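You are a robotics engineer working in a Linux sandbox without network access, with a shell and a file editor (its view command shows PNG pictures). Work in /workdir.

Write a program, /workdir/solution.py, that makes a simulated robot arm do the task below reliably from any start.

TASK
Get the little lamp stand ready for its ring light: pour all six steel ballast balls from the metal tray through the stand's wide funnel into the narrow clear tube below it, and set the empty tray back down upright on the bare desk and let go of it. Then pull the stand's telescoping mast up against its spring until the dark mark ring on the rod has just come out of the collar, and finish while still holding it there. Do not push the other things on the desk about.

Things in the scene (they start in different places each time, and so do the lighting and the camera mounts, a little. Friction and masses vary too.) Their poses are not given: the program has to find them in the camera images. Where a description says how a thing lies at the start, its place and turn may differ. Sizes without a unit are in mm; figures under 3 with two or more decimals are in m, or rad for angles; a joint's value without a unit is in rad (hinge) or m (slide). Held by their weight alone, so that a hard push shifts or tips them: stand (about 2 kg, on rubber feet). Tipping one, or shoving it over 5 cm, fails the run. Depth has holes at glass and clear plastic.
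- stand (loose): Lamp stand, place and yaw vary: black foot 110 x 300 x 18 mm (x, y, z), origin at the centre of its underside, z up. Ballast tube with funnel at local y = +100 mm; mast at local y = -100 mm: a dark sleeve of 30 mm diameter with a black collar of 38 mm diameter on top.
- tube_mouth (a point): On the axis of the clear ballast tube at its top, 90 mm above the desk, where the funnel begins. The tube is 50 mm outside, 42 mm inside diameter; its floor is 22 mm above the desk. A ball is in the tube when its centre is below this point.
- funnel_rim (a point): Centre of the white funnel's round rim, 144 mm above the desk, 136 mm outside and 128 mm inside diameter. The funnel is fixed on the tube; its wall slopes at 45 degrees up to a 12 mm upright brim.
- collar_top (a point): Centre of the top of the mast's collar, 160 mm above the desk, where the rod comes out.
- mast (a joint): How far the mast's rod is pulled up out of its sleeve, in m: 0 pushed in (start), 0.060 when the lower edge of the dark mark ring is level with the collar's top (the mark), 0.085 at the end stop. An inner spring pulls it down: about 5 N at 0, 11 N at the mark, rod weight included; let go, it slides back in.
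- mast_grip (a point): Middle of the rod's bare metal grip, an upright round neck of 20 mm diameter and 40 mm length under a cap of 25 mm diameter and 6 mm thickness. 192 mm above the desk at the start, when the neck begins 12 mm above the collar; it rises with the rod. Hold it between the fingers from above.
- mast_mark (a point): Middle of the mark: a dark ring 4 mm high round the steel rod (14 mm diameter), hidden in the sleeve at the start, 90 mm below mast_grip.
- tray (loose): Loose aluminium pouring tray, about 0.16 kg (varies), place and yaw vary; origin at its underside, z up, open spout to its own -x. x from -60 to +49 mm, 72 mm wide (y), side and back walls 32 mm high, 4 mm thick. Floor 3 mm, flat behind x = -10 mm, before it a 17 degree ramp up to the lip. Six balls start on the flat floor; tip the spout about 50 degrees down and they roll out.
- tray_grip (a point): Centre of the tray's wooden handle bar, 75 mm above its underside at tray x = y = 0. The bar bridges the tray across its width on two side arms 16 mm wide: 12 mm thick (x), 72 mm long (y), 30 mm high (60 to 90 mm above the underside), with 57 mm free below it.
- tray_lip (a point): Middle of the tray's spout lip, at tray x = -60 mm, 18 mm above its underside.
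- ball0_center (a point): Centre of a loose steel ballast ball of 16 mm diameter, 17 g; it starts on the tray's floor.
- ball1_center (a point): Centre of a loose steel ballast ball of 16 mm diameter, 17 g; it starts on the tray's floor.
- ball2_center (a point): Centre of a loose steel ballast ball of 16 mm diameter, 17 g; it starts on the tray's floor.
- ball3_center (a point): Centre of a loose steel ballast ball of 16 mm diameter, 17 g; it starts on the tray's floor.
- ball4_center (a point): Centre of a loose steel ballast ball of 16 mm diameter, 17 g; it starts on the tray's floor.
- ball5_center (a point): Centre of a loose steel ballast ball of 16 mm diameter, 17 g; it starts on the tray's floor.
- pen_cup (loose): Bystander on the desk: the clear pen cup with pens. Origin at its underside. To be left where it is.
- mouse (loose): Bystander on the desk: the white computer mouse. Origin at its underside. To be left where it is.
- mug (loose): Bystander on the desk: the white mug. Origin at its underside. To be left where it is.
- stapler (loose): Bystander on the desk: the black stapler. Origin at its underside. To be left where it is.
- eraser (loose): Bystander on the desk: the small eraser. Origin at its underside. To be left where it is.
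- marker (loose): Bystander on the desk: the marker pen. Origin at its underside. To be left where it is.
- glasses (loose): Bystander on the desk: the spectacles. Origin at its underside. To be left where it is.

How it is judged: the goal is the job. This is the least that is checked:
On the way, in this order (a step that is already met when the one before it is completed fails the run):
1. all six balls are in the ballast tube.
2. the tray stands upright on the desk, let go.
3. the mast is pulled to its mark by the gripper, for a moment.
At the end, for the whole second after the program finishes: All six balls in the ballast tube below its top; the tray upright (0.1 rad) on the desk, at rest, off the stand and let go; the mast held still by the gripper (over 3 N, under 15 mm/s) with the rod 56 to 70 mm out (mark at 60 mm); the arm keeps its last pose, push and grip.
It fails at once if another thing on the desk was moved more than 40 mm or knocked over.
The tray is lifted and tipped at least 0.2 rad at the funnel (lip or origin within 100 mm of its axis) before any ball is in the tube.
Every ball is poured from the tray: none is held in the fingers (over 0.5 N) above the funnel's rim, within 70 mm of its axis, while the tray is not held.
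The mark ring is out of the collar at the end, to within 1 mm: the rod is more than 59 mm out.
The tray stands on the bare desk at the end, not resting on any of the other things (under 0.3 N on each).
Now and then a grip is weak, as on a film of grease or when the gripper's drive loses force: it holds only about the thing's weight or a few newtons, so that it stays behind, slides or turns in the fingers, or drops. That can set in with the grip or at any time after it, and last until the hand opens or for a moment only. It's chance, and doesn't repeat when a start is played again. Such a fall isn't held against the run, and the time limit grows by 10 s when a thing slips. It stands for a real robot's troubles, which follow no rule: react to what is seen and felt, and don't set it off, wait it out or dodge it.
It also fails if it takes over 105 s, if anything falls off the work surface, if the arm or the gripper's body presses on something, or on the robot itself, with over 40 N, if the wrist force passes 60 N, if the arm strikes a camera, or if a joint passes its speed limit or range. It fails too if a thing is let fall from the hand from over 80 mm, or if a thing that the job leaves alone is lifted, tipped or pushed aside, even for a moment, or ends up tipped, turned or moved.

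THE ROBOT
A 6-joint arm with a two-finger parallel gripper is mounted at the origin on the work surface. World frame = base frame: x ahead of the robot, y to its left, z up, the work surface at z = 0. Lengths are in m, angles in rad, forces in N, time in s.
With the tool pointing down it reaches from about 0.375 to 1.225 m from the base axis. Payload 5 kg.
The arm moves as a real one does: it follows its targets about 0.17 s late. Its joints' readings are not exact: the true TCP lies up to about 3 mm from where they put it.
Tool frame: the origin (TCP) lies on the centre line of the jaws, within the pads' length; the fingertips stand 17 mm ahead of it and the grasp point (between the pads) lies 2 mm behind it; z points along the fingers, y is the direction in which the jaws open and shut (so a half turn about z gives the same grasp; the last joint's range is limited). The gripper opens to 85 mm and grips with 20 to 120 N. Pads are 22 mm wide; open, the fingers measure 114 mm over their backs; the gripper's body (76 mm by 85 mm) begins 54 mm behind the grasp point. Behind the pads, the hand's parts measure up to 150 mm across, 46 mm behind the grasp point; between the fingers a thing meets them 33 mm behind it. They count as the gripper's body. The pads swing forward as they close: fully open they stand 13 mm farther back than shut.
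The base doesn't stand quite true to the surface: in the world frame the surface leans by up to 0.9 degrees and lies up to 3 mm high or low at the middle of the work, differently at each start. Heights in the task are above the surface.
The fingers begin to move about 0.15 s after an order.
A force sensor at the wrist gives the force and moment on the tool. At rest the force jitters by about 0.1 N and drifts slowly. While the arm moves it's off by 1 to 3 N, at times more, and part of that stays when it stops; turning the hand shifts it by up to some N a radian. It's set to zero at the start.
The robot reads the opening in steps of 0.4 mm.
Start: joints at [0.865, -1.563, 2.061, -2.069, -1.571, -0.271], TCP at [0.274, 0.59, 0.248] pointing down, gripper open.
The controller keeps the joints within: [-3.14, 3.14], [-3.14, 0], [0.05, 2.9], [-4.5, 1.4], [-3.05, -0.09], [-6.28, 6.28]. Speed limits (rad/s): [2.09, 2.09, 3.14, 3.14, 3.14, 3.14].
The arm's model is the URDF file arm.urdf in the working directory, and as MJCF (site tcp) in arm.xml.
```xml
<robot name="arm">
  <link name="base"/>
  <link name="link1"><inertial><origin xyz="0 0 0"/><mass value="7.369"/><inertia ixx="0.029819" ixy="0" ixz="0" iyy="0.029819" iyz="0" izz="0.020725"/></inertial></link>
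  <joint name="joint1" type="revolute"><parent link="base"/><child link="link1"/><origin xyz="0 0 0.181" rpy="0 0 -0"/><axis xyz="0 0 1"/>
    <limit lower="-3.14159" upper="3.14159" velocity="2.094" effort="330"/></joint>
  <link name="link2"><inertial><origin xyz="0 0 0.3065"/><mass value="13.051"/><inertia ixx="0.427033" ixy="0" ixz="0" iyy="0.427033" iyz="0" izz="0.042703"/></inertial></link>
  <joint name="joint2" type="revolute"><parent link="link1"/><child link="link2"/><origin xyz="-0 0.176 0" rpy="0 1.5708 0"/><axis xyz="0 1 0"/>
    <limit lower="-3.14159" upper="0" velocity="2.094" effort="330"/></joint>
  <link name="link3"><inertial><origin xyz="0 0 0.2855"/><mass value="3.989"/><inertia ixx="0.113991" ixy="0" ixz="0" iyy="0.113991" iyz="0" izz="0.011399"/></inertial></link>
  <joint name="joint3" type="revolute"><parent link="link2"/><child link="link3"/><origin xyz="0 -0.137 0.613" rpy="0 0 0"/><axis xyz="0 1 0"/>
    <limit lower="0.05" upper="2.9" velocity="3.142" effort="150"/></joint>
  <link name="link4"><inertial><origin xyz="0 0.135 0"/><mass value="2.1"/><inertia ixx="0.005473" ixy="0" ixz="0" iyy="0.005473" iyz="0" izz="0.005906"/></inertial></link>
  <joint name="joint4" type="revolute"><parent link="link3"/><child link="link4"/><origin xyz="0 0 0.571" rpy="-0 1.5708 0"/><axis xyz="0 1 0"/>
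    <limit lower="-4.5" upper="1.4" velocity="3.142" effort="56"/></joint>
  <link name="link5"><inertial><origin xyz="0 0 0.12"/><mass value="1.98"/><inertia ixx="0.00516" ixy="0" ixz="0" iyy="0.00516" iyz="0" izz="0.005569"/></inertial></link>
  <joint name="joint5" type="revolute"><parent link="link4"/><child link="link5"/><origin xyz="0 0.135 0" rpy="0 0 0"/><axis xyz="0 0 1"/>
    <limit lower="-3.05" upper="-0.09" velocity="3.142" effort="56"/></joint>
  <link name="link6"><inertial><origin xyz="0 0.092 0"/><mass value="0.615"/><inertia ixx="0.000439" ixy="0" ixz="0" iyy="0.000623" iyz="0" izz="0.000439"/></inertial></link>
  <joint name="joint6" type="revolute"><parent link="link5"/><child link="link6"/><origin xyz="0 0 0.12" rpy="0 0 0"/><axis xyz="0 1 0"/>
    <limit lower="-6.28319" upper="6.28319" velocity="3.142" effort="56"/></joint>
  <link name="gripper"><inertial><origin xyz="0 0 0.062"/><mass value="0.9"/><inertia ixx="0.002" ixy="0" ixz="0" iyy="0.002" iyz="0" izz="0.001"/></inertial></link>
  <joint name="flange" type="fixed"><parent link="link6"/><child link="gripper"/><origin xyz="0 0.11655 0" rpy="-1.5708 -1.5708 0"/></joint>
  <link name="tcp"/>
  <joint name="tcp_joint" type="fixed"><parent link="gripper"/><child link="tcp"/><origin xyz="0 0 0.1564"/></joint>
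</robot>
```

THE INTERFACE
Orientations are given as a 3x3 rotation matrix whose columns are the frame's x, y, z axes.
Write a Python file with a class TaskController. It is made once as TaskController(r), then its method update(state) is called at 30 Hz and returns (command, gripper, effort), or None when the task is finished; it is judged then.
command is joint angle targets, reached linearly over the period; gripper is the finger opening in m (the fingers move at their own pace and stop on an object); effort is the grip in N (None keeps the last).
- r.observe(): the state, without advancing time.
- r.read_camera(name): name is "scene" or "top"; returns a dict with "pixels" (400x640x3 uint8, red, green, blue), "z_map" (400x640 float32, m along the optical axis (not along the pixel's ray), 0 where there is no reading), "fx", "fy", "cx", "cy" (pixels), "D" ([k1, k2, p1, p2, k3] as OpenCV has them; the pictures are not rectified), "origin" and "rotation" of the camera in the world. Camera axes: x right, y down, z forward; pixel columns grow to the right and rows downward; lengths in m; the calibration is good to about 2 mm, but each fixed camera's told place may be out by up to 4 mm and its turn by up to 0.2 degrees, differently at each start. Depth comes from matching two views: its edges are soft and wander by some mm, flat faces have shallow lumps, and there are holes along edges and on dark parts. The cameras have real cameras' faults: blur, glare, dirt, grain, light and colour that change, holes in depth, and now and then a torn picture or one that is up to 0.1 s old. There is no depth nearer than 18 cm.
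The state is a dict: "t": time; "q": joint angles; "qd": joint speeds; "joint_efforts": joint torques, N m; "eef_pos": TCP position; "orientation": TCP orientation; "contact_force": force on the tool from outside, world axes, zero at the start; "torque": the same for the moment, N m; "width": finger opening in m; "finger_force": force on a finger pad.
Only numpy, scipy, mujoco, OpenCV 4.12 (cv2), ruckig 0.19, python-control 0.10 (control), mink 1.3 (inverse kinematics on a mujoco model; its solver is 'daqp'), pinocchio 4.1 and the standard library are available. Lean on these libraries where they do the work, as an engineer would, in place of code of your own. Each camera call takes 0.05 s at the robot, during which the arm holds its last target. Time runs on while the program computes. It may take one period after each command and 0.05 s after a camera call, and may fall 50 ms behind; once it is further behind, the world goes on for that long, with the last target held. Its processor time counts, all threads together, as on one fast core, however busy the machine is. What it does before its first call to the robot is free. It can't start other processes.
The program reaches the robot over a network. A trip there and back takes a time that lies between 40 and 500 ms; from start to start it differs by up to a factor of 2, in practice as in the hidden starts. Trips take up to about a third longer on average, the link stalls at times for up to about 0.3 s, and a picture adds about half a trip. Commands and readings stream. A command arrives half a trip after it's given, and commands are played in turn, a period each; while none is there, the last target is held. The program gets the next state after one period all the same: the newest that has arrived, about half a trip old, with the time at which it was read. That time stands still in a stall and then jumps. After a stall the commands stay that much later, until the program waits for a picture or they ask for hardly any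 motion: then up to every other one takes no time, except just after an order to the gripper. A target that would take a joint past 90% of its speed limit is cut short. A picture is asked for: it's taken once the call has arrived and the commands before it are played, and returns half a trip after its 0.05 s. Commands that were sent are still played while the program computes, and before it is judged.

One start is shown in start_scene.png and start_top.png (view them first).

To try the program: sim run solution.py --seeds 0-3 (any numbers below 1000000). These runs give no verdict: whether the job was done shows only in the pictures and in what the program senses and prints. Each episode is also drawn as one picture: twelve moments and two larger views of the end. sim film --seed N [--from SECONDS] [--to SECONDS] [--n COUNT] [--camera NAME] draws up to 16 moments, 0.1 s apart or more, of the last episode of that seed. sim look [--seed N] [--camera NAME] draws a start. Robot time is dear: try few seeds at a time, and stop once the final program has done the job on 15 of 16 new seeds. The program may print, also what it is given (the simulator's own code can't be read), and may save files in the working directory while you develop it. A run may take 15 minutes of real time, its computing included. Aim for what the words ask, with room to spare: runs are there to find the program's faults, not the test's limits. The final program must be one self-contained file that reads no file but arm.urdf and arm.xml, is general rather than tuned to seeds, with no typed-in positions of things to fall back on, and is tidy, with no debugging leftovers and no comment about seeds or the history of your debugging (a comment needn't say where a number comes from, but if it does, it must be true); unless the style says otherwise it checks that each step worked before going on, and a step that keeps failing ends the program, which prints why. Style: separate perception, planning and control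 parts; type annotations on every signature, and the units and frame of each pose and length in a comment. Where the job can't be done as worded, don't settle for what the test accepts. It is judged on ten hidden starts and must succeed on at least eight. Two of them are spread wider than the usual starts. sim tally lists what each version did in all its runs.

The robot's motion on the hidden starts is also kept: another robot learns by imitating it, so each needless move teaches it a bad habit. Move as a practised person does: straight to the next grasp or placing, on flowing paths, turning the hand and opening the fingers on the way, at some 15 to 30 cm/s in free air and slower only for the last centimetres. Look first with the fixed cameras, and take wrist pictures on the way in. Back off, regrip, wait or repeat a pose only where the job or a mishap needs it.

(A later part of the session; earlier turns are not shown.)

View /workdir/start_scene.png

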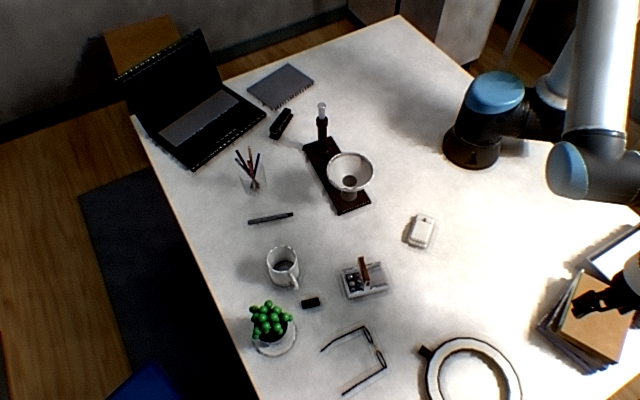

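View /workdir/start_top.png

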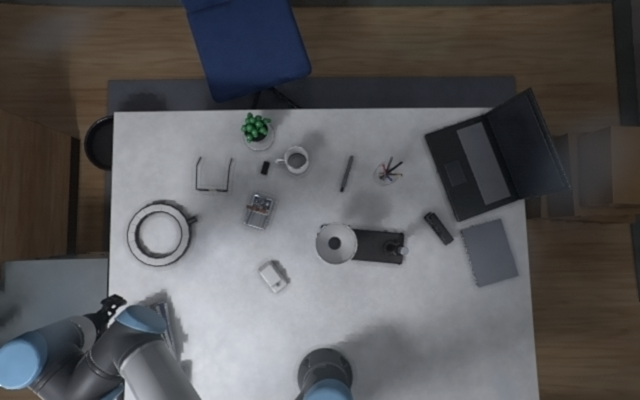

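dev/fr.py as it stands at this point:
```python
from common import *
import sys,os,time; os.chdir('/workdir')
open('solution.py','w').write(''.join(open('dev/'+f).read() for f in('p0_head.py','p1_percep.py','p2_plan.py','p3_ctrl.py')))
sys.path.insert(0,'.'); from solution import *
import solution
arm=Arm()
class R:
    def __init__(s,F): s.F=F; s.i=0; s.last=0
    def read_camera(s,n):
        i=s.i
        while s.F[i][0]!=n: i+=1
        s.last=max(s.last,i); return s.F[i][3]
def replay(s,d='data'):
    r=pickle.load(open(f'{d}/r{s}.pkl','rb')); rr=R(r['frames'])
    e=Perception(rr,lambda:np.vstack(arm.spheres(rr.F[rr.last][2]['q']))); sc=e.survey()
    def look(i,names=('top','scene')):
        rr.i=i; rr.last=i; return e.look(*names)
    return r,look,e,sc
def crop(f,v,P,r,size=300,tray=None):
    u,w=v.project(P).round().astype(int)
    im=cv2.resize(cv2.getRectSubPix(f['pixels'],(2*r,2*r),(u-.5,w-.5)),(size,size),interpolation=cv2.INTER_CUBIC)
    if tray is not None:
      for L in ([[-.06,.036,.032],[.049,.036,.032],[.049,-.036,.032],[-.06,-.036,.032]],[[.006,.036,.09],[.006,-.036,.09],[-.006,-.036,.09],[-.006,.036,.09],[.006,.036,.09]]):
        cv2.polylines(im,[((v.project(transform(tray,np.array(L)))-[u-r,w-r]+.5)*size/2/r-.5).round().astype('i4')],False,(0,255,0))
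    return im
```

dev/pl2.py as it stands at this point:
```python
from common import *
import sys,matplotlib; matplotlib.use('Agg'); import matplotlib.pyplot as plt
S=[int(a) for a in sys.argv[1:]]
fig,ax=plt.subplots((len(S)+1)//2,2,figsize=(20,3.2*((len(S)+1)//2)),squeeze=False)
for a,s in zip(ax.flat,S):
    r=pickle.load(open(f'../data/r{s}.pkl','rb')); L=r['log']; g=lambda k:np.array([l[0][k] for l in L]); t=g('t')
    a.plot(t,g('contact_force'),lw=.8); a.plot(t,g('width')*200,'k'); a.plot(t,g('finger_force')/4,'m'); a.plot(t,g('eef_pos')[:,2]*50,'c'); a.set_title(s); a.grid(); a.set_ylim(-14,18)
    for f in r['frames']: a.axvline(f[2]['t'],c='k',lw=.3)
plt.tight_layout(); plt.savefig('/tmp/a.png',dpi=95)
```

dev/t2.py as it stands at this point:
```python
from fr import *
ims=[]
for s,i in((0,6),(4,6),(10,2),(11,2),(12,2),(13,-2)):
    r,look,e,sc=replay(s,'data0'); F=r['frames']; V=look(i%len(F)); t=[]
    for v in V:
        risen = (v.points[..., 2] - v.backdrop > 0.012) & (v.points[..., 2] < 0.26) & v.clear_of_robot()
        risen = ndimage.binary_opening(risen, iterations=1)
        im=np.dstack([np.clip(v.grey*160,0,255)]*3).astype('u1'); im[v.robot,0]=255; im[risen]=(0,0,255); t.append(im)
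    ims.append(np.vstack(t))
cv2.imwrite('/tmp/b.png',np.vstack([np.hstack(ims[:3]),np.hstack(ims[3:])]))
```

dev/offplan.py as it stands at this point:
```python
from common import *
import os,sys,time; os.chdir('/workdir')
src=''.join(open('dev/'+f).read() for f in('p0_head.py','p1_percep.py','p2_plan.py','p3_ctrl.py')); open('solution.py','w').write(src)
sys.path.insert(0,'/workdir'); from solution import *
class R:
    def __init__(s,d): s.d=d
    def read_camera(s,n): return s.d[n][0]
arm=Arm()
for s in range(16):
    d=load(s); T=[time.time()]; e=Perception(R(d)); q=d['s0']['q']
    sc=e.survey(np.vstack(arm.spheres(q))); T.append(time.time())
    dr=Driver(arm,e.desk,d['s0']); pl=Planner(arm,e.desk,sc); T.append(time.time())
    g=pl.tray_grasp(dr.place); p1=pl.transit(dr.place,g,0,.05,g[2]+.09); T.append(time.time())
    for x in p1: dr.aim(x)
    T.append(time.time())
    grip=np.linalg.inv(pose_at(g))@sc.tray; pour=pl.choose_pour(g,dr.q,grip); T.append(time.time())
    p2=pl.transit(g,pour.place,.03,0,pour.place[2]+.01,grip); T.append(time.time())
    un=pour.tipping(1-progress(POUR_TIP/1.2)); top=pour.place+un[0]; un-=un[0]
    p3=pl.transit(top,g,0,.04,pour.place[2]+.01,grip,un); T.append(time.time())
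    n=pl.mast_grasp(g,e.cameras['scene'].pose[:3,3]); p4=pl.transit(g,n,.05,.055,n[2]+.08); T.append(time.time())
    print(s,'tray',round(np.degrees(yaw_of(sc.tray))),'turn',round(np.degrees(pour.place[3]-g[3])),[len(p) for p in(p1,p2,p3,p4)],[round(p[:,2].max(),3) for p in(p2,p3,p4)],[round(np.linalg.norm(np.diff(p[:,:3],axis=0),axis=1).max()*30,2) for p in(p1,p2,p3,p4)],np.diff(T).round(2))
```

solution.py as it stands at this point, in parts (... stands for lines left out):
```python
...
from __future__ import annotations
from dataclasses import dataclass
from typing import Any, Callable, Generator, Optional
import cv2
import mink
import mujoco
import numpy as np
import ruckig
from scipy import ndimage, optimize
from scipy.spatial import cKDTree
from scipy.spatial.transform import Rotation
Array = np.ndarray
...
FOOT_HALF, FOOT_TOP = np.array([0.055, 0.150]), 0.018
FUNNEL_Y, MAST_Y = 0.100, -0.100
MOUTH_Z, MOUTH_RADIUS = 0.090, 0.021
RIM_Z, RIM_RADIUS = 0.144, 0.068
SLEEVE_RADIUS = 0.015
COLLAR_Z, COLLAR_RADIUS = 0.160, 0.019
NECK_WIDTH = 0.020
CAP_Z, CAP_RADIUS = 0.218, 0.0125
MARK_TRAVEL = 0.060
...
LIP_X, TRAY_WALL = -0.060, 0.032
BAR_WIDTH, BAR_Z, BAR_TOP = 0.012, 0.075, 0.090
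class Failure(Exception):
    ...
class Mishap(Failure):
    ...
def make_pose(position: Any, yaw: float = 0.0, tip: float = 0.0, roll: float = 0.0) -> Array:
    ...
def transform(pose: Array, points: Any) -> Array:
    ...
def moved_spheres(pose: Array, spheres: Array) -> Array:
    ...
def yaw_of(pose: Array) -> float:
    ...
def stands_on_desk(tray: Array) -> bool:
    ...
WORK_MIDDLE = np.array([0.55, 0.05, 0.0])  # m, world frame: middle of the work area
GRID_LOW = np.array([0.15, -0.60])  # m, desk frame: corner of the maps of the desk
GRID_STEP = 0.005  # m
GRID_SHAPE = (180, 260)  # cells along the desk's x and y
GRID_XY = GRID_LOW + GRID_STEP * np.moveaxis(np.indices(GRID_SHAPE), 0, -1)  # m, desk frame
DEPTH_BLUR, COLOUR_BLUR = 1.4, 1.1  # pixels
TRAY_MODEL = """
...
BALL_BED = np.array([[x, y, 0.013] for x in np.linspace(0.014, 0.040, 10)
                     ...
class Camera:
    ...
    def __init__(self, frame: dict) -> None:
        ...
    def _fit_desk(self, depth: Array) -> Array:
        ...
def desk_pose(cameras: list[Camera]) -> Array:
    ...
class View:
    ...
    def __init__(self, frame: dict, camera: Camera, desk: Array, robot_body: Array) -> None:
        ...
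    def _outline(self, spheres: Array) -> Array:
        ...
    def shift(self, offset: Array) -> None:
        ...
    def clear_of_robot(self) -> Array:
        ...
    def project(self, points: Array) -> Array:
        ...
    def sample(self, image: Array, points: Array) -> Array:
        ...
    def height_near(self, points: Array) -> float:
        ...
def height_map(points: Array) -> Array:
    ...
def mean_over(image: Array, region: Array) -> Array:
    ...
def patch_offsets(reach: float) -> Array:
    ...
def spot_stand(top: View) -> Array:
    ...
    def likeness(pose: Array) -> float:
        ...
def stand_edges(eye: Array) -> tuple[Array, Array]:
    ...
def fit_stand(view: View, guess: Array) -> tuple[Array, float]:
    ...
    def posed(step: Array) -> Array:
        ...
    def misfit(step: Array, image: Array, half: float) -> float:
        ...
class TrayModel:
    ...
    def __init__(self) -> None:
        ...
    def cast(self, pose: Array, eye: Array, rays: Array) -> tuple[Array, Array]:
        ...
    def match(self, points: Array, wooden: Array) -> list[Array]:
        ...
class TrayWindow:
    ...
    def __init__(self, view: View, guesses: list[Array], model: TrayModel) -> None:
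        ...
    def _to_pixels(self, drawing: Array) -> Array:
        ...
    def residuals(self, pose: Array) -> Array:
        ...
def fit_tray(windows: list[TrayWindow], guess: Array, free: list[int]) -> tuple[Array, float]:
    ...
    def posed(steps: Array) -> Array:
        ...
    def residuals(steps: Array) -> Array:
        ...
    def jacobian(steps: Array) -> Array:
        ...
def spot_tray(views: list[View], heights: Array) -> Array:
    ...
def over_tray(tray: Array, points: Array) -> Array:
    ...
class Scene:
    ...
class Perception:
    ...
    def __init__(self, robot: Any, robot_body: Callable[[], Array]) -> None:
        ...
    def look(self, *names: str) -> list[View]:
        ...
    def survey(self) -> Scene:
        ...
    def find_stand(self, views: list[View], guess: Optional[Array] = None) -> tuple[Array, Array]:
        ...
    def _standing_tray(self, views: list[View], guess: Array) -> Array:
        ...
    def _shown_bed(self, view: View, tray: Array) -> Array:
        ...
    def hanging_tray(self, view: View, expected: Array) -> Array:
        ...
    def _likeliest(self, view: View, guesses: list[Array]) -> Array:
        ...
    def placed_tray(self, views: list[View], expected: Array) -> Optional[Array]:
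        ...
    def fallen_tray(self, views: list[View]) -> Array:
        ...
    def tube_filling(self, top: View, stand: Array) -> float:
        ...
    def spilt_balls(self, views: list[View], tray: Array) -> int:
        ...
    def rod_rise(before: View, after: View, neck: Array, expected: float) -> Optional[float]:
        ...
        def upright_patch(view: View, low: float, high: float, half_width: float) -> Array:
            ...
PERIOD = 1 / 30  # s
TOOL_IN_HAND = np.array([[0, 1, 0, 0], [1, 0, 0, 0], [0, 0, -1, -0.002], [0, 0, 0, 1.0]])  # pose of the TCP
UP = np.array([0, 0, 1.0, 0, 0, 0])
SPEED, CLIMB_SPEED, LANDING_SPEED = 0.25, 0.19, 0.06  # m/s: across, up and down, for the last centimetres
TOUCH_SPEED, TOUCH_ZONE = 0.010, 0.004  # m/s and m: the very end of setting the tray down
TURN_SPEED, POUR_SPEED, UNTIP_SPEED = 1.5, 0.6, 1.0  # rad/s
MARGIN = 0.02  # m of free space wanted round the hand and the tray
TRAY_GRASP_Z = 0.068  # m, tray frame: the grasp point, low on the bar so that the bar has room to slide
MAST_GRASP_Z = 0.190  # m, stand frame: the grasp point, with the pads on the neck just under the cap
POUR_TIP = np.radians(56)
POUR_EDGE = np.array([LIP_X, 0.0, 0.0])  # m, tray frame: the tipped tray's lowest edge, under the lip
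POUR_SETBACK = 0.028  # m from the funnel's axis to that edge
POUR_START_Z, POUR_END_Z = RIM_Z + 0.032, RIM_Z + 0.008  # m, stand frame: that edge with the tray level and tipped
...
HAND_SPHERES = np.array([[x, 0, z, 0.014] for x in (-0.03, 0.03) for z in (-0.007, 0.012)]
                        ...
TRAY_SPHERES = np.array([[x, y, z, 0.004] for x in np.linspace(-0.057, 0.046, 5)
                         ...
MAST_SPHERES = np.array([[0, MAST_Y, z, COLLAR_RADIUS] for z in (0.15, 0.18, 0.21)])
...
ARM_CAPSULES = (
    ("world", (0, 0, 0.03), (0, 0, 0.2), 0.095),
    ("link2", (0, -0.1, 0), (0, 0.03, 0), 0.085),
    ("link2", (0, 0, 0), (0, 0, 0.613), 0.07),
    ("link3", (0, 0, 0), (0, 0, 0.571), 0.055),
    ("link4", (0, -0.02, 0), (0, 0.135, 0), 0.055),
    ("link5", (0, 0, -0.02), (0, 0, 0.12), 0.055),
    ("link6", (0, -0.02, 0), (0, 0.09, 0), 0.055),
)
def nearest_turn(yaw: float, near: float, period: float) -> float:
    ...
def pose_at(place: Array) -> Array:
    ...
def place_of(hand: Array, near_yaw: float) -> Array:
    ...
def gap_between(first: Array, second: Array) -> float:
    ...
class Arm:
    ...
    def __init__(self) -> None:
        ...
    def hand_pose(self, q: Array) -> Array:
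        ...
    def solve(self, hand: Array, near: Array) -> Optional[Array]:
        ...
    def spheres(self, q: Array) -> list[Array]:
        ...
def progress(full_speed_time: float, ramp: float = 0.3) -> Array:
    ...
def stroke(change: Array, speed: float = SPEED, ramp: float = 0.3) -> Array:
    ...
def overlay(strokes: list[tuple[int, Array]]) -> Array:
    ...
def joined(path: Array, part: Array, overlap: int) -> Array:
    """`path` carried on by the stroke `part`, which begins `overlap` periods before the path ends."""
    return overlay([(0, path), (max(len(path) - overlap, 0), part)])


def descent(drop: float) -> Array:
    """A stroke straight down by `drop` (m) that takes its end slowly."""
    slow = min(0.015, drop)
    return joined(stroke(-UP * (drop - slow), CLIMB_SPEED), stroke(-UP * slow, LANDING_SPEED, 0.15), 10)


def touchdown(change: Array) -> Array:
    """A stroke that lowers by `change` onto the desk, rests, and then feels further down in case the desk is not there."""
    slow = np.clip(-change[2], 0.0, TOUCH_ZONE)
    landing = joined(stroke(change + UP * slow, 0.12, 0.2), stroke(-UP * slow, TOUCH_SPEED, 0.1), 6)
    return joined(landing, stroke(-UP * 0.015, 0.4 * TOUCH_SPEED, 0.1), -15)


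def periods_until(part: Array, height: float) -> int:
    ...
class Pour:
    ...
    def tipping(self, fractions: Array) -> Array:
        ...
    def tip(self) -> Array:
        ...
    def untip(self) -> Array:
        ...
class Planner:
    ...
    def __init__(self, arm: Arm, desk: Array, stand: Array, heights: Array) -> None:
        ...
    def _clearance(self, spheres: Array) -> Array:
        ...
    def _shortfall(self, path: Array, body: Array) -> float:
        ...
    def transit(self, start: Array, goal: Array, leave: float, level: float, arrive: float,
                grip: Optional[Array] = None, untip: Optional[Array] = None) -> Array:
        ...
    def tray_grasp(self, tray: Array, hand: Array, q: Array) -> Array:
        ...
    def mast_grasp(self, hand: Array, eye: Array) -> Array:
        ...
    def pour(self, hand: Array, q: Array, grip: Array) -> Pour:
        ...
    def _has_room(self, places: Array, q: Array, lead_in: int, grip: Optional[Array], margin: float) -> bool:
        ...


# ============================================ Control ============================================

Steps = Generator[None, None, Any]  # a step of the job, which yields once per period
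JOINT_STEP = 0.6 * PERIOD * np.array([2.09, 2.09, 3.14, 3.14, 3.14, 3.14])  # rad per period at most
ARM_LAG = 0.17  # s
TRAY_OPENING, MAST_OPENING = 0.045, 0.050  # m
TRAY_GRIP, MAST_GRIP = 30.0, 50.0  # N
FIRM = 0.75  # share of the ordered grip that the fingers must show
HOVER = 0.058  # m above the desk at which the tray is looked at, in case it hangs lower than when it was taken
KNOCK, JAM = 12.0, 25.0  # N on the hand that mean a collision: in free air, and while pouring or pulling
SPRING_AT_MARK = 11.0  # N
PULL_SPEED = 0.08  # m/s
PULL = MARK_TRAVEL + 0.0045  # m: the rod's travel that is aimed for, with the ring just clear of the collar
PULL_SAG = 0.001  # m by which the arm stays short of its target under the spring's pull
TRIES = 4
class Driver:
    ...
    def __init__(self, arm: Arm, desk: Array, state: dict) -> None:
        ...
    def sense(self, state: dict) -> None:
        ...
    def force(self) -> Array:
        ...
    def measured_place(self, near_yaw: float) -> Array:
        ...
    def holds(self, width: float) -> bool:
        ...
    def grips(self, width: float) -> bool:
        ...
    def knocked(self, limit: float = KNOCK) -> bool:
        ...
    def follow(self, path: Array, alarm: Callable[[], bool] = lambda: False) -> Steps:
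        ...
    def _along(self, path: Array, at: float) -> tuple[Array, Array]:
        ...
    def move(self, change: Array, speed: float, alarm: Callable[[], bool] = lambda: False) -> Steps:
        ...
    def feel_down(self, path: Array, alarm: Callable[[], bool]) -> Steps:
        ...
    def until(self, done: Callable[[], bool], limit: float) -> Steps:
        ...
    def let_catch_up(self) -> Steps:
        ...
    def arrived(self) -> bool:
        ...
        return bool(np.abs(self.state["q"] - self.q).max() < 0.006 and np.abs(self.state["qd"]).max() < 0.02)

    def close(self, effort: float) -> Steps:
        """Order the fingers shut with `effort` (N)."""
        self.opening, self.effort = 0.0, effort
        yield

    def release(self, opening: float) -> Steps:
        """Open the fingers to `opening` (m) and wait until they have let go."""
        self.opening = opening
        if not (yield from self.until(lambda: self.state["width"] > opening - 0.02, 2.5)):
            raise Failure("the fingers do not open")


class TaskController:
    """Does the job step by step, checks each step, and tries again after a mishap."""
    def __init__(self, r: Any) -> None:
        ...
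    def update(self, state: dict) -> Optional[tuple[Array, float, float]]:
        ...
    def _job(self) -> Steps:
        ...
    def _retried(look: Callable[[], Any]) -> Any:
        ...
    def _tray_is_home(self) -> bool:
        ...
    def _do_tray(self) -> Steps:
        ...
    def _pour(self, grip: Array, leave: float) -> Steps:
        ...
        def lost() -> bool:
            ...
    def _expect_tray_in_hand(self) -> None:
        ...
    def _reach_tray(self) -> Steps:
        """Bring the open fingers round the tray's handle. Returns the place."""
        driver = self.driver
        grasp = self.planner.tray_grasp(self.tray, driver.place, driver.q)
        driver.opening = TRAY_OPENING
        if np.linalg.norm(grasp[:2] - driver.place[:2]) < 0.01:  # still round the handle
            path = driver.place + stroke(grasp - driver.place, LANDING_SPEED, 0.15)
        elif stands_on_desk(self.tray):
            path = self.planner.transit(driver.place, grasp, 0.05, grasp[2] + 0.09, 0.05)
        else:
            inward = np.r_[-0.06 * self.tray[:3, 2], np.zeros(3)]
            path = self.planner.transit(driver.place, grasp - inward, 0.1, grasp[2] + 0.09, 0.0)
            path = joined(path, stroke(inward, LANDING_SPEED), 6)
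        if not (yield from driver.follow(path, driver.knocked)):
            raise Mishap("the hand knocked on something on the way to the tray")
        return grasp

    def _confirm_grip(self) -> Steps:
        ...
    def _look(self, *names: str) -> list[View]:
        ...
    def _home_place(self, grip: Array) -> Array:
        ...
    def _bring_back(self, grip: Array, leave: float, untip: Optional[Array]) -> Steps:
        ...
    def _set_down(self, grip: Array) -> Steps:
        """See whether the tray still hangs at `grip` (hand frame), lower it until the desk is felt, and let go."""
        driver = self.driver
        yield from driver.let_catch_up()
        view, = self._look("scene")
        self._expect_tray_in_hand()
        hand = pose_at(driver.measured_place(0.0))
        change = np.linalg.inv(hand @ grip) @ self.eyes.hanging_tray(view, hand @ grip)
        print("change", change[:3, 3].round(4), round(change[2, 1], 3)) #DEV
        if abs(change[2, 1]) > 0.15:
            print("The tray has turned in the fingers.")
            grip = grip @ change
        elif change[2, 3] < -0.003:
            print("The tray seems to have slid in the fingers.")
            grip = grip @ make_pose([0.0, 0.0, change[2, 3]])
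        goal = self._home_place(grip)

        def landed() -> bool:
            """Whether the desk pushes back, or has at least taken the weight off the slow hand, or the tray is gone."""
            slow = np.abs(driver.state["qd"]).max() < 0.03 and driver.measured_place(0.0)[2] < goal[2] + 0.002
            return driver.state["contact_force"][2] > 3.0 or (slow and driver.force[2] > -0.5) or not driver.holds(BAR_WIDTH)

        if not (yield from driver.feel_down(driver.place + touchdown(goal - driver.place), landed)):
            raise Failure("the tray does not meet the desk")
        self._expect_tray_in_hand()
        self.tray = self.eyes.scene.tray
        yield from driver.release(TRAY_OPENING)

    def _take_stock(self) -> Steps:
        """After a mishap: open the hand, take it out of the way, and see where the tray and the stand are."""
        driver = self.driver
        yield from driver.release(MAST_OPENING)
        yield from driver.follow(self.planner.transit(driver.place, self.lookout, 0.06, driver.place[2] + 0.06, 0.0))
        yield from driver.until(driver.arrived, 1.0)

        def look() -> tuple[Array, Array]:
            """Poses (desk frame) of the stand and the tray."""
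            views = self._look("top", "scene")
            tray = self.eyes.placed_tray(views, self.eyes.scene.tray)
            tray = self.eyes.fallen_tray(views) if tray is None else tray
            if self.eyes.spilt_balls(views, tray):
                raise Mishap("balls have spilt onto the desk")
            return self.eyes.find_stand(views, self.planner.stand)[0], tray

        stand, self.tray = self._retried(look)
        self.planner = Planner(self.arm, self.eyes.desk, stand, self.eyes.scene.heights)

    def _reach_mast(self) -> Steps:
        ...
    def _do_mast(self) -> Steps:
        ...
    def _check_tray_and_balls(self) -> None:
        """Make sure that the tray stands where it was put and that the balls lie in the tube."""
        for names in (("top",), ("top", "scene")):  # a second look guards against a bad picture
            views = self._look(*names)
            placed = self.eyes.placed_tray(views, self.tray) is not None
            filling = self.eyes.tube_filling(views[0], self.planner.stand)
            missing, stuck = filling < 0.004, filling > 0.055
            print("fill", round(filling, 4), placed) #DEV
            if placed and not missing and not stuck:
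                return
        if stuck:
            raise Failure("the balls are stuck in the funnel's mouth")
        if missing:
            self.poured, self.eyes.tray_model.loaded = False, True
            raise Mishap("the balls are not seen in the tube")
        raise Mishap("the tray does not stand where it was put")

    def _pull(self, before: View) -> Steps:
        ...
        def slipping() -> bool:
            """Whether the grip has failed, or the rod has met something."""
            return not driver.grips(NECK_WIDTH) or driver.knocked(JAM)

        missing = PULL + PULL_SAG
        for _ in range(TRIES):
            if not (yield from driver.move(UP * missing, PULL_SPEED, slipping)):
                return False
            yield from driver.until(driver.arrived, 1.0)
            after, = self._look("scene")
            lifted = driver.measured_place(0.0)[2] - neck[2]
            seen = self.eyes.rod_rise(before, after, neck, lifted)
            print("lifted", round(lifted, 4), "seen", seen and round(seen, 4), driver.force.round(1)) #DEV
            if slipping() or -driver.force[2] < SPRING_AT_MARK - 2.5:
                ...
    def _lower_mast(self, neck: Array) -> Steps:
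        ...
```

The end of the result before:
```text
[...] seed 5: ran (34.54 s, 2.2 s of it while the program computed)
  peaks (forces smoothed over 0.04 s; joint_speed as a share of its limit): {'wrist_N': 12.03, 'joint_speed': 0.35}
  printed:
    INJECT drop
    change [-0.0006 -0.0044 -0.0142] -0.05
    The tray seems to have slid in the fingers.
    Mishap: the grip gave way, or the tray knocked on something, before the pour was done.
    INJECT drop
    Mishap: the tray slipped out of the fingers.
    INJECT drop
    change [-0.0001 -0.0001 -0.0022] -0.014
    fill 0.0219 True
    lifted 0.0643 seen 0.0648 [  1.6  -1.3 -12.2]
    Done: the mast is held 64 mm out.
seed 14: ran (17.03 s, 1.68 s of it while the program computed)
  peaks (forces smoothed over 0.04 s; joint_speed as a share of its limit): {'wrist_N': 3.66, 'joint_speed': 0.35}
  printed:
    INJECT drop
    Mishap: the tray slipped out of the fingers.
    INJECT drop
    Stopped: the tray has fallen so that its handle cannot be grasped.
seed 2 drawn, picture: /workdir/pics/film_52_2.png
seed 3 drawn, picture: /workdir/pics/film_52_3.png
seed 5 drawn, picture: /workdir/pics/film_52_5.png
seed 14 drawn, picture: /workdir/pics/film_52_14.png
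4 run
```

```bash
cd /workdir/dev; python - <<'E'
from fr import *
ims=[]
for s in (2,3,5,14):
    r,look,e,sc=replay(s); F=r['frames']; e.tray_model.loaded=False
    i=[k for k in range(2,len(F)) if F[k][0]=='top'][0]; V=look(i); p=e.fallen_tray(V); print(s,p[:3,3],p[:3,2],p[:3,0])
    ims.append(np.vstack([crop(F[i+k][3],V[k],transform(p,[0,0,.04]),50,400,p) for k in(0,1)]))
cv2.imwrite('/tmp/b.png',np.hstack(ims)[...,::-1])
E
python pl2.py 2 5
```

View /tmp/b.png

View /tmp/a.png

```text
2 [0.475  0.1016 0.1272] [0.1378 0.3495 0.9267] [ 0.3001  0.8769 -0.3754]
3 [0.5511 0.3227 0.0568] [-0.3812  0.7159 -0.585 ] [ 0.2755 -0.516  -0.8111]
5 [0.5305 0.2299 0.    ] [0. 0. 1.] [-0.9617 -0.2743  0.    ]
14 [0.4897 0.1124 0.0631] [-0.2476 -0.777  -0.5788] [-0.1478 -0.5601  0.8151]
```

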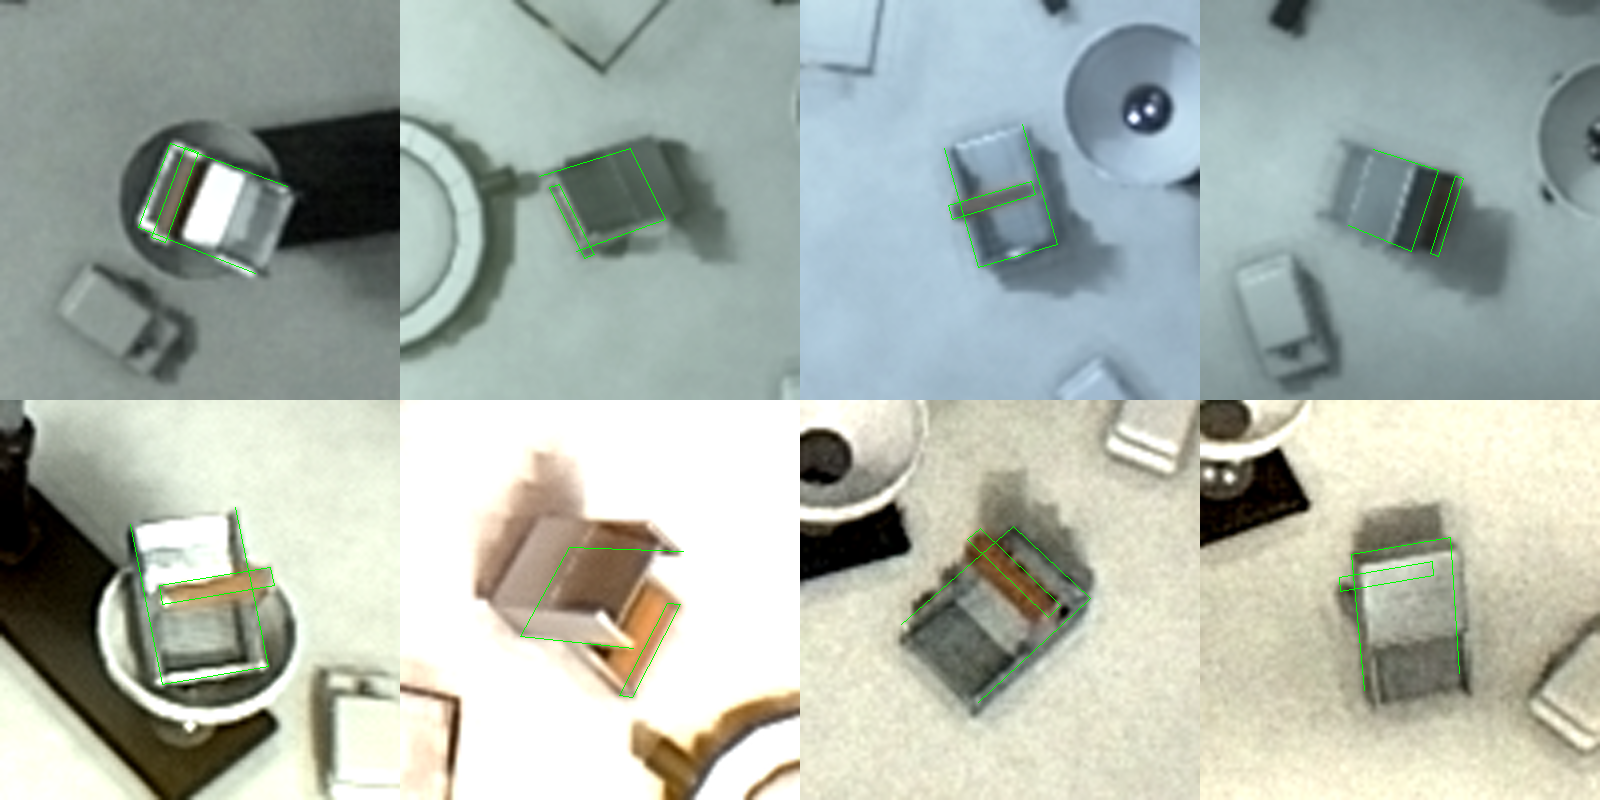

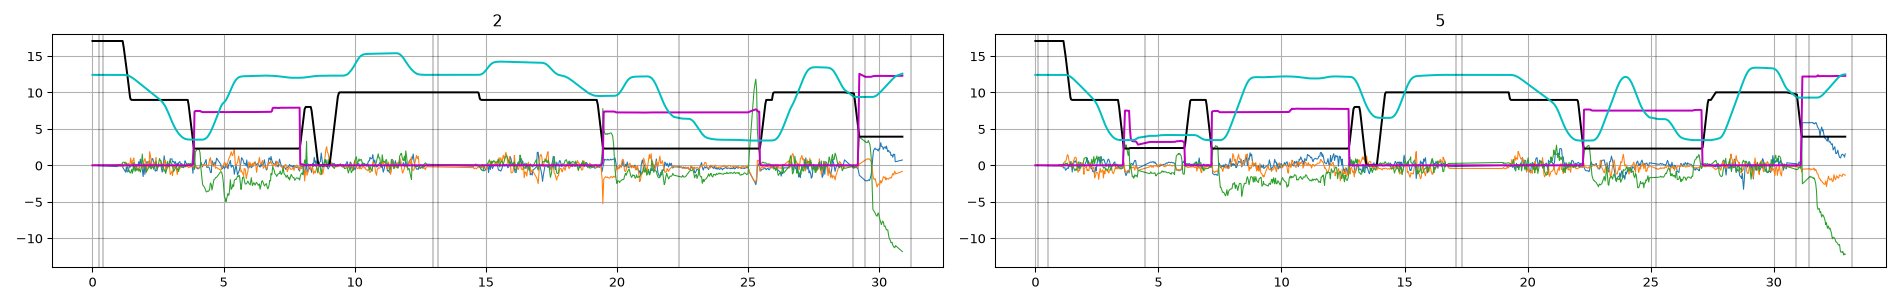

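```bash
cd /workdir/dev; python - <<'E'
import re
def rep(a,b):
    global s
    assert a in s,a
    s=s.replace(a,b)
s=open('p2_plan.py').read()
rep('''def touchdown(change: Array) -> Array:
    """A stroke that lowers by `change` onto the desk, rests, and then feels further down in case the desk is not there."""''','''def touchdown(change: Array, beyond: float) -> Array:
    """A stroke that ends slowly at `change`, where the desk should be, rests, and feels on down by `beyond` (m)."""''')
rep("stroke(-UP * 0.015, 0.4","stroke(-UP * beyond, 0.4")
rep('"""`path` carried on by the stroke `part`, which begins `overlap` periods before the path ends."""','"""`path` carried on by the stroke `part`, begun `overlap` periods before the path ends (after it, if negative)."""')
open('p2_plan.py','w').write(s)
s=open('p3_ctrl.py').read()
s=re.sub(r'.*#DEV\n','',s)
rep("TRAY_OPENING, MAST_OPENING = 0.045, 0.050  # m","OPENING = 0.048  # m between the fingers on the way to a grasp")
s=s.replace("TRAY_OPENING","OPENING").replace("MAST_OPENING","OPENING")
rep('''    def release(self, opening: float) -> Steps:
        """Open the fingers to `opening` (m) and wait until they have let go."""
        self.opening = opening
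        if not (yield from self.until(lambda: self.state["width"] > opening - 0.02, 2.5)):''','''    def release(self) -> Steps:
        """Open the fingers and wait until they have let go."""
        self.opening = OPENING
        if not (yield from self.until(lambda: self.state["width"] > OPENING - 0.02, 2.5)):''')
s=s.replace("release(OPENING)","release()")
rep("        driver.opening = OPENING\n        if not (yield from driver.follow(self.planner.transit(driver.place, neck, 0.05, neck[2] + 0.08, 0.055), driver.knocked)):","        path = self.planner.transit(driver.place, neck, 0.05, neck[2] + 0.08, 0.055)\n        if not (yield from driver.follow(path, driver.knocked)):")
rep("SPRING_AT_MARK - 2.5","0.65 * SPRING_AT_MARK")
rep("        if not (yield from driver.feel_down(driver.place + touchdown(goal - driver.place), landed)):","        path = driver.place + touchdown(goal - driver.place, abs(change[2, 3]) + 0.01)\n        if not (yield from driver.feel_down(path, landed)):")
rep("""            if placed and not missing and not stuck:
                return
""","""            if placed and not missing and not stuck:
                print("The tube is hidden from above." if np.isnan(filling) else
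                      f"The tray is back, and the balls lie {1000 * filling:.0f} mm high in the tube.")
                return
""")
open('p3_ctrl.py','w').write(s)
E
python -c "import fr"; awk 'length>120{print FILENAME": "FNR": "$0}' p0_head.py p1_percep.py p2_plan.py p3_ctrl.py; wc -l ../solution.py; cat p3_ctrl.py
```

```text
p1_percep.py: 97:         radii = self.camera.matrix[0, 0] * spheres[shown, 3] * np.linalg.norm(local[shown], axis=1) / local[shown, 2] ** 2
p1_percep.py: 259:         """Poses (desk frame), best first, that put the tray on `points` (n, 3; m, desk frame), its bar on the `wooden` ones."""
p1_percep.py: 424:             seen = np.where(holes | over_tray(tray, view.points) | view.robot, 0.0, np.maximum(view.points[..., 2], 0.0))
p1_percep.py: 498:         return self._standing_tray(views, make_pose([*pose[:2, 3], 0.0], yaw_of(pose))) if stands_on_desk(pose) else pose
p1_percep.py: 502:         mouth = [[x, FUNNEL_Y + y, MOUTH_Z] for x in np.linspace(-0.011, 0.011, 9) for y in np.linspace(-0.011, 0.011, 9)]
p1_percep.py: 503:         return top.height_near(transform(stand, mouth)) - self.first["top"].height_near(transform(self.scene.stand, mouth))
p2_plan.py: 199:             wanted = np.minimum(wanted, gaps[end] - 0.005 + 0.2 * np.linalg.norm(places[:, :2] - places[end, :2], axis=1))
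p2_plan.py: 232:         """The place on the bar of the tray at `tray` (desk frame), least turned from the place `hand` (at angles `q`)."""
p2_plan.py: 242:         """The place on the mast's neck, least turned from the place `hand`, that shows the rod to `eye` (m, desk frame)."""
p3_ctrl.py: 89:         """Run down a slow path until `alarm`, then at once take the target back up to the hand. Returns whether it came."""
p3_ctrl.py: 279:         """Bring the tray, held at `grip` (hand frame), to HOVER over where it stood at the start, unless it is lower there.
p3_ctrl.py: 318:             return driver.state["contact_force"][2] > 3.0 or (slow and driver.force[2] > -0.5) or not driver.holds(BAR_WIDTH)
p3_ctrl.py: 397:         """Pull up the rod, seen gripped in `before`, by PULL, making up for sliding. Returns whether it is held there."""
p3_ctrl.py: 423:         """Let the rod down towards the place `neck` while it still hangs in the fingers, so that it does not snap back."""
1326 ../solution.py


# ============================================ Control ============================================

Steps = Generator[None, None, Any]  # a step of the job, which yields once per period
JOINT_STEP = 0.6 * PERIOD * np.array([2.09, 2.09, 3.14, 3.14, 3.14, 3.14])  # rad per period at most
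ARM_LAG = 0.17  # s
OPENING = 0.048  # m between the fingers on the way to a grasp
TRAY_GRIP, MAST_GRIP = 30.0, 50.0  # N
FIRM = 0.75  # share of the ordered grip that the fingers must show
HOVER = 0.058  # m above the desk at which the tray is looked at, in case it hangs lower than when it was taken
KNOCK, JAM = 12.0, 25.0  # N on the hand that mean a collision: in free air, and while pouring or pulling
SPRING_AT_MARK = 11.0  # N
PULL_SPEED = 0.08  # m/s
PULL = MARK_TRAVEL + 0.0045  # m: the rod's travel that is aimed for, with the ring just clear of the collar
PULL_SAG = 0.001  # m by which the arm stays short of its target under the spring's pull
TRIES = 4


class Driver:
    """Holds the targets of the arm and the gripper, and moves them period by period."""

    def __init__(self, arm: Arm, desk: Array, state: dict) -> None:
        """`desk` is the desk frame in the world frame."""
        self.arm, self.desk, self.state = arm, desk, state
        self.q = np.array(state["q"])  # rad
        self.place = self.measured_place(0.0)
        self.opening, self.effort = float(state["width"]), TRAY_GRIP  # m, N
        self.forces = [np.zeros(3)] * 3  # N, world frame: the latest readings

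    def sense(self, state: dict) -> None:
        """Take in the newest state."""
        if state["t"] != self.state["t"]:
            self.forces = self.forces[1:] + [np.array(state["contact_force"])]
        self.state = state

    @property
    def force(self) -> Array:
        """Force on the hand (N, world frame), without spikes."""
        return np.median(self.forces, axis=0)

    def measured_place(self, near_yaw: float) -> Array:
        """The hand's place as the joints read it, with its yaw nearest to `near_yaw` (rad)."""
        return place_of(np.linalg.inv(self.desk) @ self.arm.hand_pose(self.state["q"]), near_yaw)

    def holds(self, width: float) -> bool:
        """Whether a thing of about `width` (m) is between the fingers."""
        return self.state["width"] > 0.6 * width

    def grips(self, width: float) -> bool:
        """Whether the fingers press firmly on a thing of `width` (m)."""
        return abs(self.state["width"] - width) < 0.003 and self.state["finger_force"] > FIRM * self.effort

    def knocked(self, limit: float = KNOCK) -> bool:
        """Whether the force on the hand is above `limit` (N)."""
        return bool(np.linalg.norm(self.force) > limit)

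    def follow(self, path: Array, alarm: Callable[[], bool] = lambda: False) -> Steps:
        """Run along a path, slowing where the joints need it; on `alarm` brake. Returns whether the end was reached."""
        at, rate, braking = 0.0, 1.0, False
        while at < len(path) - 1:
            braking = braking or alarm()
            rate = rate - 0.2 if braking else min(rate + 0.05, 1.0)
            if rate <= 0:
                break
            place, q = self._along(path, at + rate)
            haste = np.abs((q - self.q) / JOINT_STEP).max()
            if haste > 1:
                rate /= haste
                place, q = self._along(path, at + rate)
            at, self.place, self.q = at + rate, place, q
            yield
        return not braking

    def _along(self, path: Array, at: float) -> tuple[Array, Array]:
        """The place `at` periods along a path, and the joint angles (rad) for it."""
        index = min(int(at), len(path) - 2)
        place = path[index] + min(at - index, 1.0) * (path[index + 1] - path[index])
        q = self.arm.solve(self.desk @ pose_at(place), self.q)
        if q is None:
            raise Failure("the path leads out of the arm's reach")
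        return place, q

    def move(self, change: Array, speed: float, alarm: Callable[[], bool] = lambda: False) -> Steps:
        """Change the place by `change` in a straight line at `speed` (m/s). Returns whether no `alarm` came."""
        return (yield from self.follow(self.place + stroke(change, speed, 0.2), alarm))

    def feel_down(self, path: Array, alarm: Callable[[], bool]) -> Steps:
        """Run down a slow path until `alarm`, then at once take the target back up to the hand. Returns whether it came."""
        for place in path[1:]:
            if alarm():
                stop = self.place + UP * max(self.measured_place(0.0)[2] - self.place[2], 0.0)
                yield from self.follow(np.array([self.place, stop]))
                return True
            yield from self.follow(np.array([self.place, place]))
        return False

    def until(self, done: Callable[[], bool], limit: float) -> Steps:
        """Hold still until `done`, for `limit` (s) of readings at most. Returns whether it came true."""
        start = self.state["t"]
        while not done():
            if self.state["t"] - start > limit:
                return False
            yield
        return True

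    def let_catch_up(self) -> Steps:
        """Hold still for as long as the arm lags behind its target."""
        for _ in range(round(ARM_LAG / PERIOD)):
            yield

    def arrived(self) -> bool:
        """Whether the arm has come to rest at its target."""
        return bool(np.abs(self.state["q"] - self.q).max() < 0.006 and np.abs(self.state["qd"]).max() < 0.02)

    def close(self, effort: float) -> Steps:
        """Order the fingers shut with `effort` (N)."""
        self.opening, self.effort = 0.0, effort
        yield

    def release(self) -> Steps:
        """Open the fingers and wait until they have let go."""
        self.opening = OPENING
        if not (yield from self.until(lambda: self.state["width"] > OPENING - 0.02, 2.5)):
            raise Failure("the fingers do not open")


class TaskController:
    """Does the job step by step, checks each step, and tries again after a mishap."""

    def __init__(self, r: Any) -> None:
        self.robot = r
        self.arm = Arm()
        self.eyes = Perception(r, lambda: np.vstack(self.arm.spheres(r.observe()["q"])))
        self.driver: Optional[Driver] = None
        self.planner: Optional[Planner] = None
        self.lookout = np.zeros(6)  # the starting place, from where the hand hides nothing
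        self.tray = np.eye(4)  # pose, desk frame: where the tray was last left
        self.poured = False
        self.steps = self._job()

    def update(self, state: dict) -> Optional[tuple[Array, float, float]]:
        """Joint targets (rad), finger opening (m) and grip (N) for the next period; None when finished."""
        if self.driver is not None:
            self.driver.sense(state)
        try:
            next(self.steps)
        except StopIteration:
            return None
        except Failure as failure:
            print(f"Stopped: {failure}.")
            return None
        return self.driver.q, self.driver.opening, self.driver.effort

    def _job(self) -> Steps:
        """The whole job."""
        scene = self._retried(self.eyes.survey)
        self.driver = Driver(self.arm, self.eyes.desk, self.robot.observe())
        self.planner = Planner(self.arm, self.eyes.desk, scene.stand, scene.heights)
        self.lookout, self.tray = self.driver.place, scene.tray
        for _ in range(TRIES):
            try:
                if not (self.poured and self._tray_is_home()):
                    yield from self._do_tray()
                if self.poured:
                    yield from self._reach_mast()
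                    yield from self._do_mast()
                    return
                print("Mishap: the grip gave way, or the tray knocked on something, before the pour was done.")
            except Mishap as mishap:
                print(f"Mishap: {mishap}.")
                yield from self._take_stock()
        raise Failure(f"the pour and putting the tray back went wrong {TRIES} times")

    @staticmethod
    def _retried(look: Callable[[], Any]) -> Any:
        """The result of `look`, with new pictures if the first ones are of no use."""
        for _ in range(TRIES):
            try:
                return look()
            except Mishap as mishap:
                reason = str(mishap)
        raise Failure(reason)

    def _tray_is_home(self) -> bool:
        """Whether the tray stands on the free patch of desk where it stood at the start."""
        offset = np.linalg.inv(self.eyes.scene.tray) @ self.tray
        return stands_on_desk(self.tray) and bool(np.linalg.norm(offset[:3, 3]) < 0.01 and abs(yaw_of(offset)) < 0.2)

    def _do_tray(self) -> Steps:
        """Pick the tray up, pour unless that is done, and put it back."""
        grasp = yield from self._reach_tray()
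        grip = np.linalg.inv(pose_at(grasp)) @ self.tray
        leave = 0.03 if stands_on_desk(self.tray) else 0.08
        yield from self.driver.close(TRAY_GRIP)
        untip = None
        if self.poured:
            yield from self._confirm_grip()
        else:
            untip = yield from self._pour(grip, leave)
        yield from self._bring_back(grip, leave, untip)
        yield from self._set_down(grip)

    def _pour(self, grip: Array, leave: float) -> Steps:
        """Carry the tray, held at `grip` (hand frame), up by `leave` (m) and to the funnel, and tip it.

        Returns the stroke that levels it again, or None if the carry was broken off.
        """
        driver = self.driver
        pour = self.planner.pour(driver.place, driver.q, grip)
        carry = self.planner.transit(driver.place, pour.place, leave, driver.place[2] + leave, 0.0, grip)
        path, tip_at = joined(carry, pour.tip(), 12), max(len(carry) - 12, 1)
        yield from self._confirm_grip()
        firm = True

        def lost() -> bool:
            """Whether the tray is gone or stuck; notes a weak grip, in which the tray may not have tipped fully."""
            nonlocal firm
            firm = firm and driver.grips(BAR_WIDTH)
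            return not driver.holds(BAR_WIDTH) or driver.knocked(JAM)

        tipped = ((yield from driver.follow(path[:tip_at + 1], lambda: not driver.grips(BAR_WIDTH) or driver.knocked()))
                  and (yield from driver.follow(path[tip_at:], lost)))
        self._expect_tray_in_hand()
        if not tipped:
            return None
        yield from driver.let_catch_up()
        self.poured = not lost() and firm
        self.eyes.tray_model.loaded = False
        return pour.untip()

    def _expect_tray_in_hand(self) -> None:
        """Raise a Mishap if the fingers have shut on nothing."""
        if not self.driver.holds(BAR_WIDTH):
            raise Mishap("the tray slipped out of the fingers")

    def _reach_tray(self) -> Steps:
        """Bring the open fingers round the tray's handle. Returns the place."""
        driver = self.driver
        grasp = self.planner.tray_grasp(self.tray, driver.place, driver.q)
        driver.opening = OPENING
        if np.linalg.norm(grasp[:2] - driver.place[:2]) < 0.01:  # still round the handle
            path = driver.place + stroke(grasp - driver.place, LANDING_SPEED, 0.15)
        elif stands_on_desk(self.tray):
            path = self.planner.transit(driver.place, grasp, 0.05, grasp[2] + 0.09, 0.05)
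        else:
            inward = np.r_[-0.06 * self.tray[:3, 2], np.zeros(3)]
            path = self.planner.transit(driver.place, grasp - inward, 0.1, grasp[2] + 0.09, 0.0)
            path = joined(path, stroke(inward, LANDING_SPEED), 6)
        if not (yield from driver.follow(path, driver.knocked)):
            raise Mishap("the hand knocked on something on the way to the tray")
        return grasp

    def _confirm_grip(self) -> Steps:
        """Wait for a firm grip on the tray's handle; if it is weak, open the fingers and close them once more."""
        driver = self.driver
        for again in (False, True):
            if again:
                print("Mishap: the grip on the tray is weak.")
                yield from driver.release()
                yield from driver.close(TRAY_GRIP)
            yield from driver.until(lambda: driver.grips(BAR_WIDTH) or not driver.holds(BAR_WIDTH), 1.5)
            if driver.grips(BAR_WIDTH):
                return
            self._expect_tray_in_hand()
        raise Mishap("no firm grip on the tray's handle")

    def _look(self, *names: str) -> list[View]:
        """Fresh views from the named cameras; the readings are brought up to date too."""
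        views = self.eyes.look(*names)
        self.driver.sense(self.robot.observe())
        return views

    def _home_place(self, grip: Array) -> Array:
        """The place that stands the tray, held at `grip` (hand frame), where it stood at the start."""
        return place_of(self.eyes.scene.tray @ np.linalg.inv(grip), self.driver.place[3])

    def _bring_back(self, grip: Array, leave: float, untip: Optional[Array]) -> Steps:
        """Bring the tray, held at `grip` (hand frame), to HOVER over where it stood at the start, unless it is lower there.

        `leave` (m) and `untip` are as for Planner.transit.
        """
        driver = self.driver
        hover = self._home_place(grip) + UP * HOVER
        aside = np.linalg.norm(hover[:2] - driver.place[:2])
        if aside < 0.01 and driver.place[2] < hover[2]:
            return
        level = driver.place[2] if aside < 0.04 else hover[2] - HOVER + POUR_START_Z
        for _ in range(TRIES):
            path = self.planner.transit(driver.place, hover, leave, level, 0.015, grip, untip)
            clear = yield from driver.follow(path, lambda: not driver.holds(BAR_WIDTH) or driver.knocked())
            self._expect_tray_in_hand()
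            if clear:
                return
            print("Mishap: the tray knocked on something on its way back.")
            leave, level, untip = 0.04, driver.place[2] + 0.04, None
        raise Failure("the tray keeps knocking on something")

    def _set_down(self, grip: Array) -> Steps:
        """See whether the tray still hangs at `grip` (hand frame), lower it until the desk is felt, and let go."""
        driver = self.driver
        yield from driver.let_catch_up()
        view, = self._look("scene")
        self._expect_tray_in_hand()
        hand = pose_at(driver.measured_place(0.0))
        change = np.linalg.inv(hand @ grip) @ self.eyes.hanging_tray(view, hand @ grip)
        if abs(change[2, 1]) > 0.15:
            print("The tray has turned in the fingers.")
            grip = grip @ change
        elif change[2, 3] < -0.003:
            print("The tray seems to have slid in the fingers.")
            grip = grip @ make_pose([0.0, 0.0, change[2, 3]])
        goal = self._home_place(grip)

        def landed() -> bool:
            """Whether the desk pushes back, or has at least taken the weight off the slow hand, or the tray is gone."""
            slow = np.abs(driver.state["qd"]).max() < 0.03 and driver.measured_place(0.0)[2] < goal[2] + 0.002
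            return driver.state["contact_force"][2] > 3.0 or (slow and driver.force[2] > -0.5) or not driver.holds(BAR_WIDTH)

        path = driver.place + touchdown(goal - driver.place, abs(change[2, 3]) + 0.01)
        if not (yield from driver.feel_down(path, landed)):
            raise Failure("the tray does not meet the desk")
        self._expect_tray_in_hand()
        self.tray = self.eyes.scene.tray
        yield from driver.release()

    def _take_stock(self) -> Steps:
        """After a mishap: open the hand, take it out of the way, and see where the tray and the stand are."""
        driver = self.driver
        yield from driver.release()
        yield from driver.follow(self.planner.transit(driver.place, self.lookout, 0.06, driver.place[2] + 0.06, 0.0))
        yield from driver.until(driver.arrived, 1.0)

        def look() -> tuple[Array, Array]:
            """Poses (desk frame) of the stand and the tray."""
            views = self._look("top", "scene")
            tray = self.eyes.placed_tray(views, self.eyes.scene.tray)
            tray = self.eyes.fallen_tray(views) if tray is None else tray
            if self.eyes.spilt_balls(views, tray):
                raise Mishap("balls have spilt onto the desk")
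            return self.eyes.find_stand(views, self.planner.stand)[0], tray

        stand, self.tray = self._retried(look)
        self.planner = Planner(self.arm, self.eyes.desk, stand, self.eyes.scene.heights)

    def _reach_mast(self) -> Steps:
        """Bring the open fingers round the mast's neck."""
        driver = self.driver
        neck = self.planner.mast_grasp(driver.place, self.eyes.first["scene"].pose[:3, 3])
        path = self.planner.transit(driver.place, neck, 0.05, neck[2] + 0.08, 0.055)
        if not (yield from driver.follow(path, driver.knocked)):
            raise Mishap("the hand knocked on something on the way to the mast")

    def _do_mast(self) -> Steps:
        """Grip the mast, check on the tray and the balls now that they are in view, and pull."""
        driver = self.driver
        neck = driver.place
        for attempt in range(TRIES):
            yield from driver.close(MAST_GRIP)
            if attempt == 0:
                self._check_tray_and_balls()
            yield from driver.until(lambda: driver.state["finger_force"] > FIRM * MAST_GRIP, 1.5)
            before, = self._look("scene")
            if driver.state["width"] > NECK_WIDTH + 0.003:
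                reason, neck = "the fingers are on the mast's cap", neck - UP * 0.004
            elif not driver.grips(NECK_WIDTH):
                reason = "no firm grip on the mast"
            elif (yield from self._pull(before)):
                return
            else:
                reason = "the mast slipped in the fingers"
                yield from self._lower_mast(neck)
            print(f"Mishap: {reason}.")
            yield from driver.release()
            yield from driver.move(neck - driver.place, 0.1, driver.knocked)
        raise Failure(f"{reason}, after {TRIES} tries")

    def _check_tray_and_balls(self) -> None:
        """Make sure that the tray stands where it was put and that the balls lie in the tube."""
        for names in (("top",), ("top", "scene")):  # a second look guards against a bad picture
            views = self._look(*names)
            placed = self.eyes.placed_tray(views, self.tray) is not None
            filling = self.eyes.tube_filling(views[0], self.planner.stand)
            missing, stuck = filling < 0.004, filling > 0.055
            if placed and not missing and not stuck:
                print("The tube is hidden from above." if np.isnan(filling) else
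                      f"The tray is back, and the balls lie {1000 * filling:.0f} mm high in the tube.")
                return
        if stuck:
            raise Failure("the balls are stuck in the funnel's mouth")
        if missing:
            self.poured, self.eyes.tray_model.loaded = False, True
            raise Mishap("the balls are not seen in the tube")
        raise Mishap("the tray does not stand where it was put")

    def _pull(self, before: View) -> Steps:
        """Pull up the rod, seen gripped in `before`, by PULL, making up for sliding. Returns whether it is held there."""
        driver = self.driver
        neck = driver.measured_place(0.0)[:3]

        def slipping() -> bool:
            """Whether the grip has failed, or the rod has met something."""
            return not driver.grips(NECK_WIDTH) or driver.knocked(JAM)

        missing = PULL + PULL_SAG
        for _ in range(TRIES):
            if not (yield from driver.move(UP * missing, PULL_SPEED, slipping)):
                return False
            yield from driver.until(driver.arrived, 1.0)
            after, = self._look("scene")
            lifted = driver.measured_place(0.0)[2] - neck[2]
            seen = self.eyes.rod_rise(before, after, neck, lifted)
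            if slipping() or -driver.force[2] < 0.65 * SPRING_AT_MARK:
                return False
            travel = seen if seen is not None and seen < lifted - 0.002 else lifted
            missing = PULL - travel
            if abs(missing) < 0.002:
                print(f"Done: the mast is held {1000 * travel:.0f} mm out.")
                return True
        return False

    def _lower_mast(self, neck: Array) -> Steps:
        """Let the rod down towards the place `neck` while it still hangs in the fingers, so that it does not snap back."""
        driver = self.driver
        if driver.holds(NECK_WIDTH):
            yield from driver.move(neck + UP * 0.008 - driver.place, 0.1, lambda: driver.force[2] > 3.0)
```

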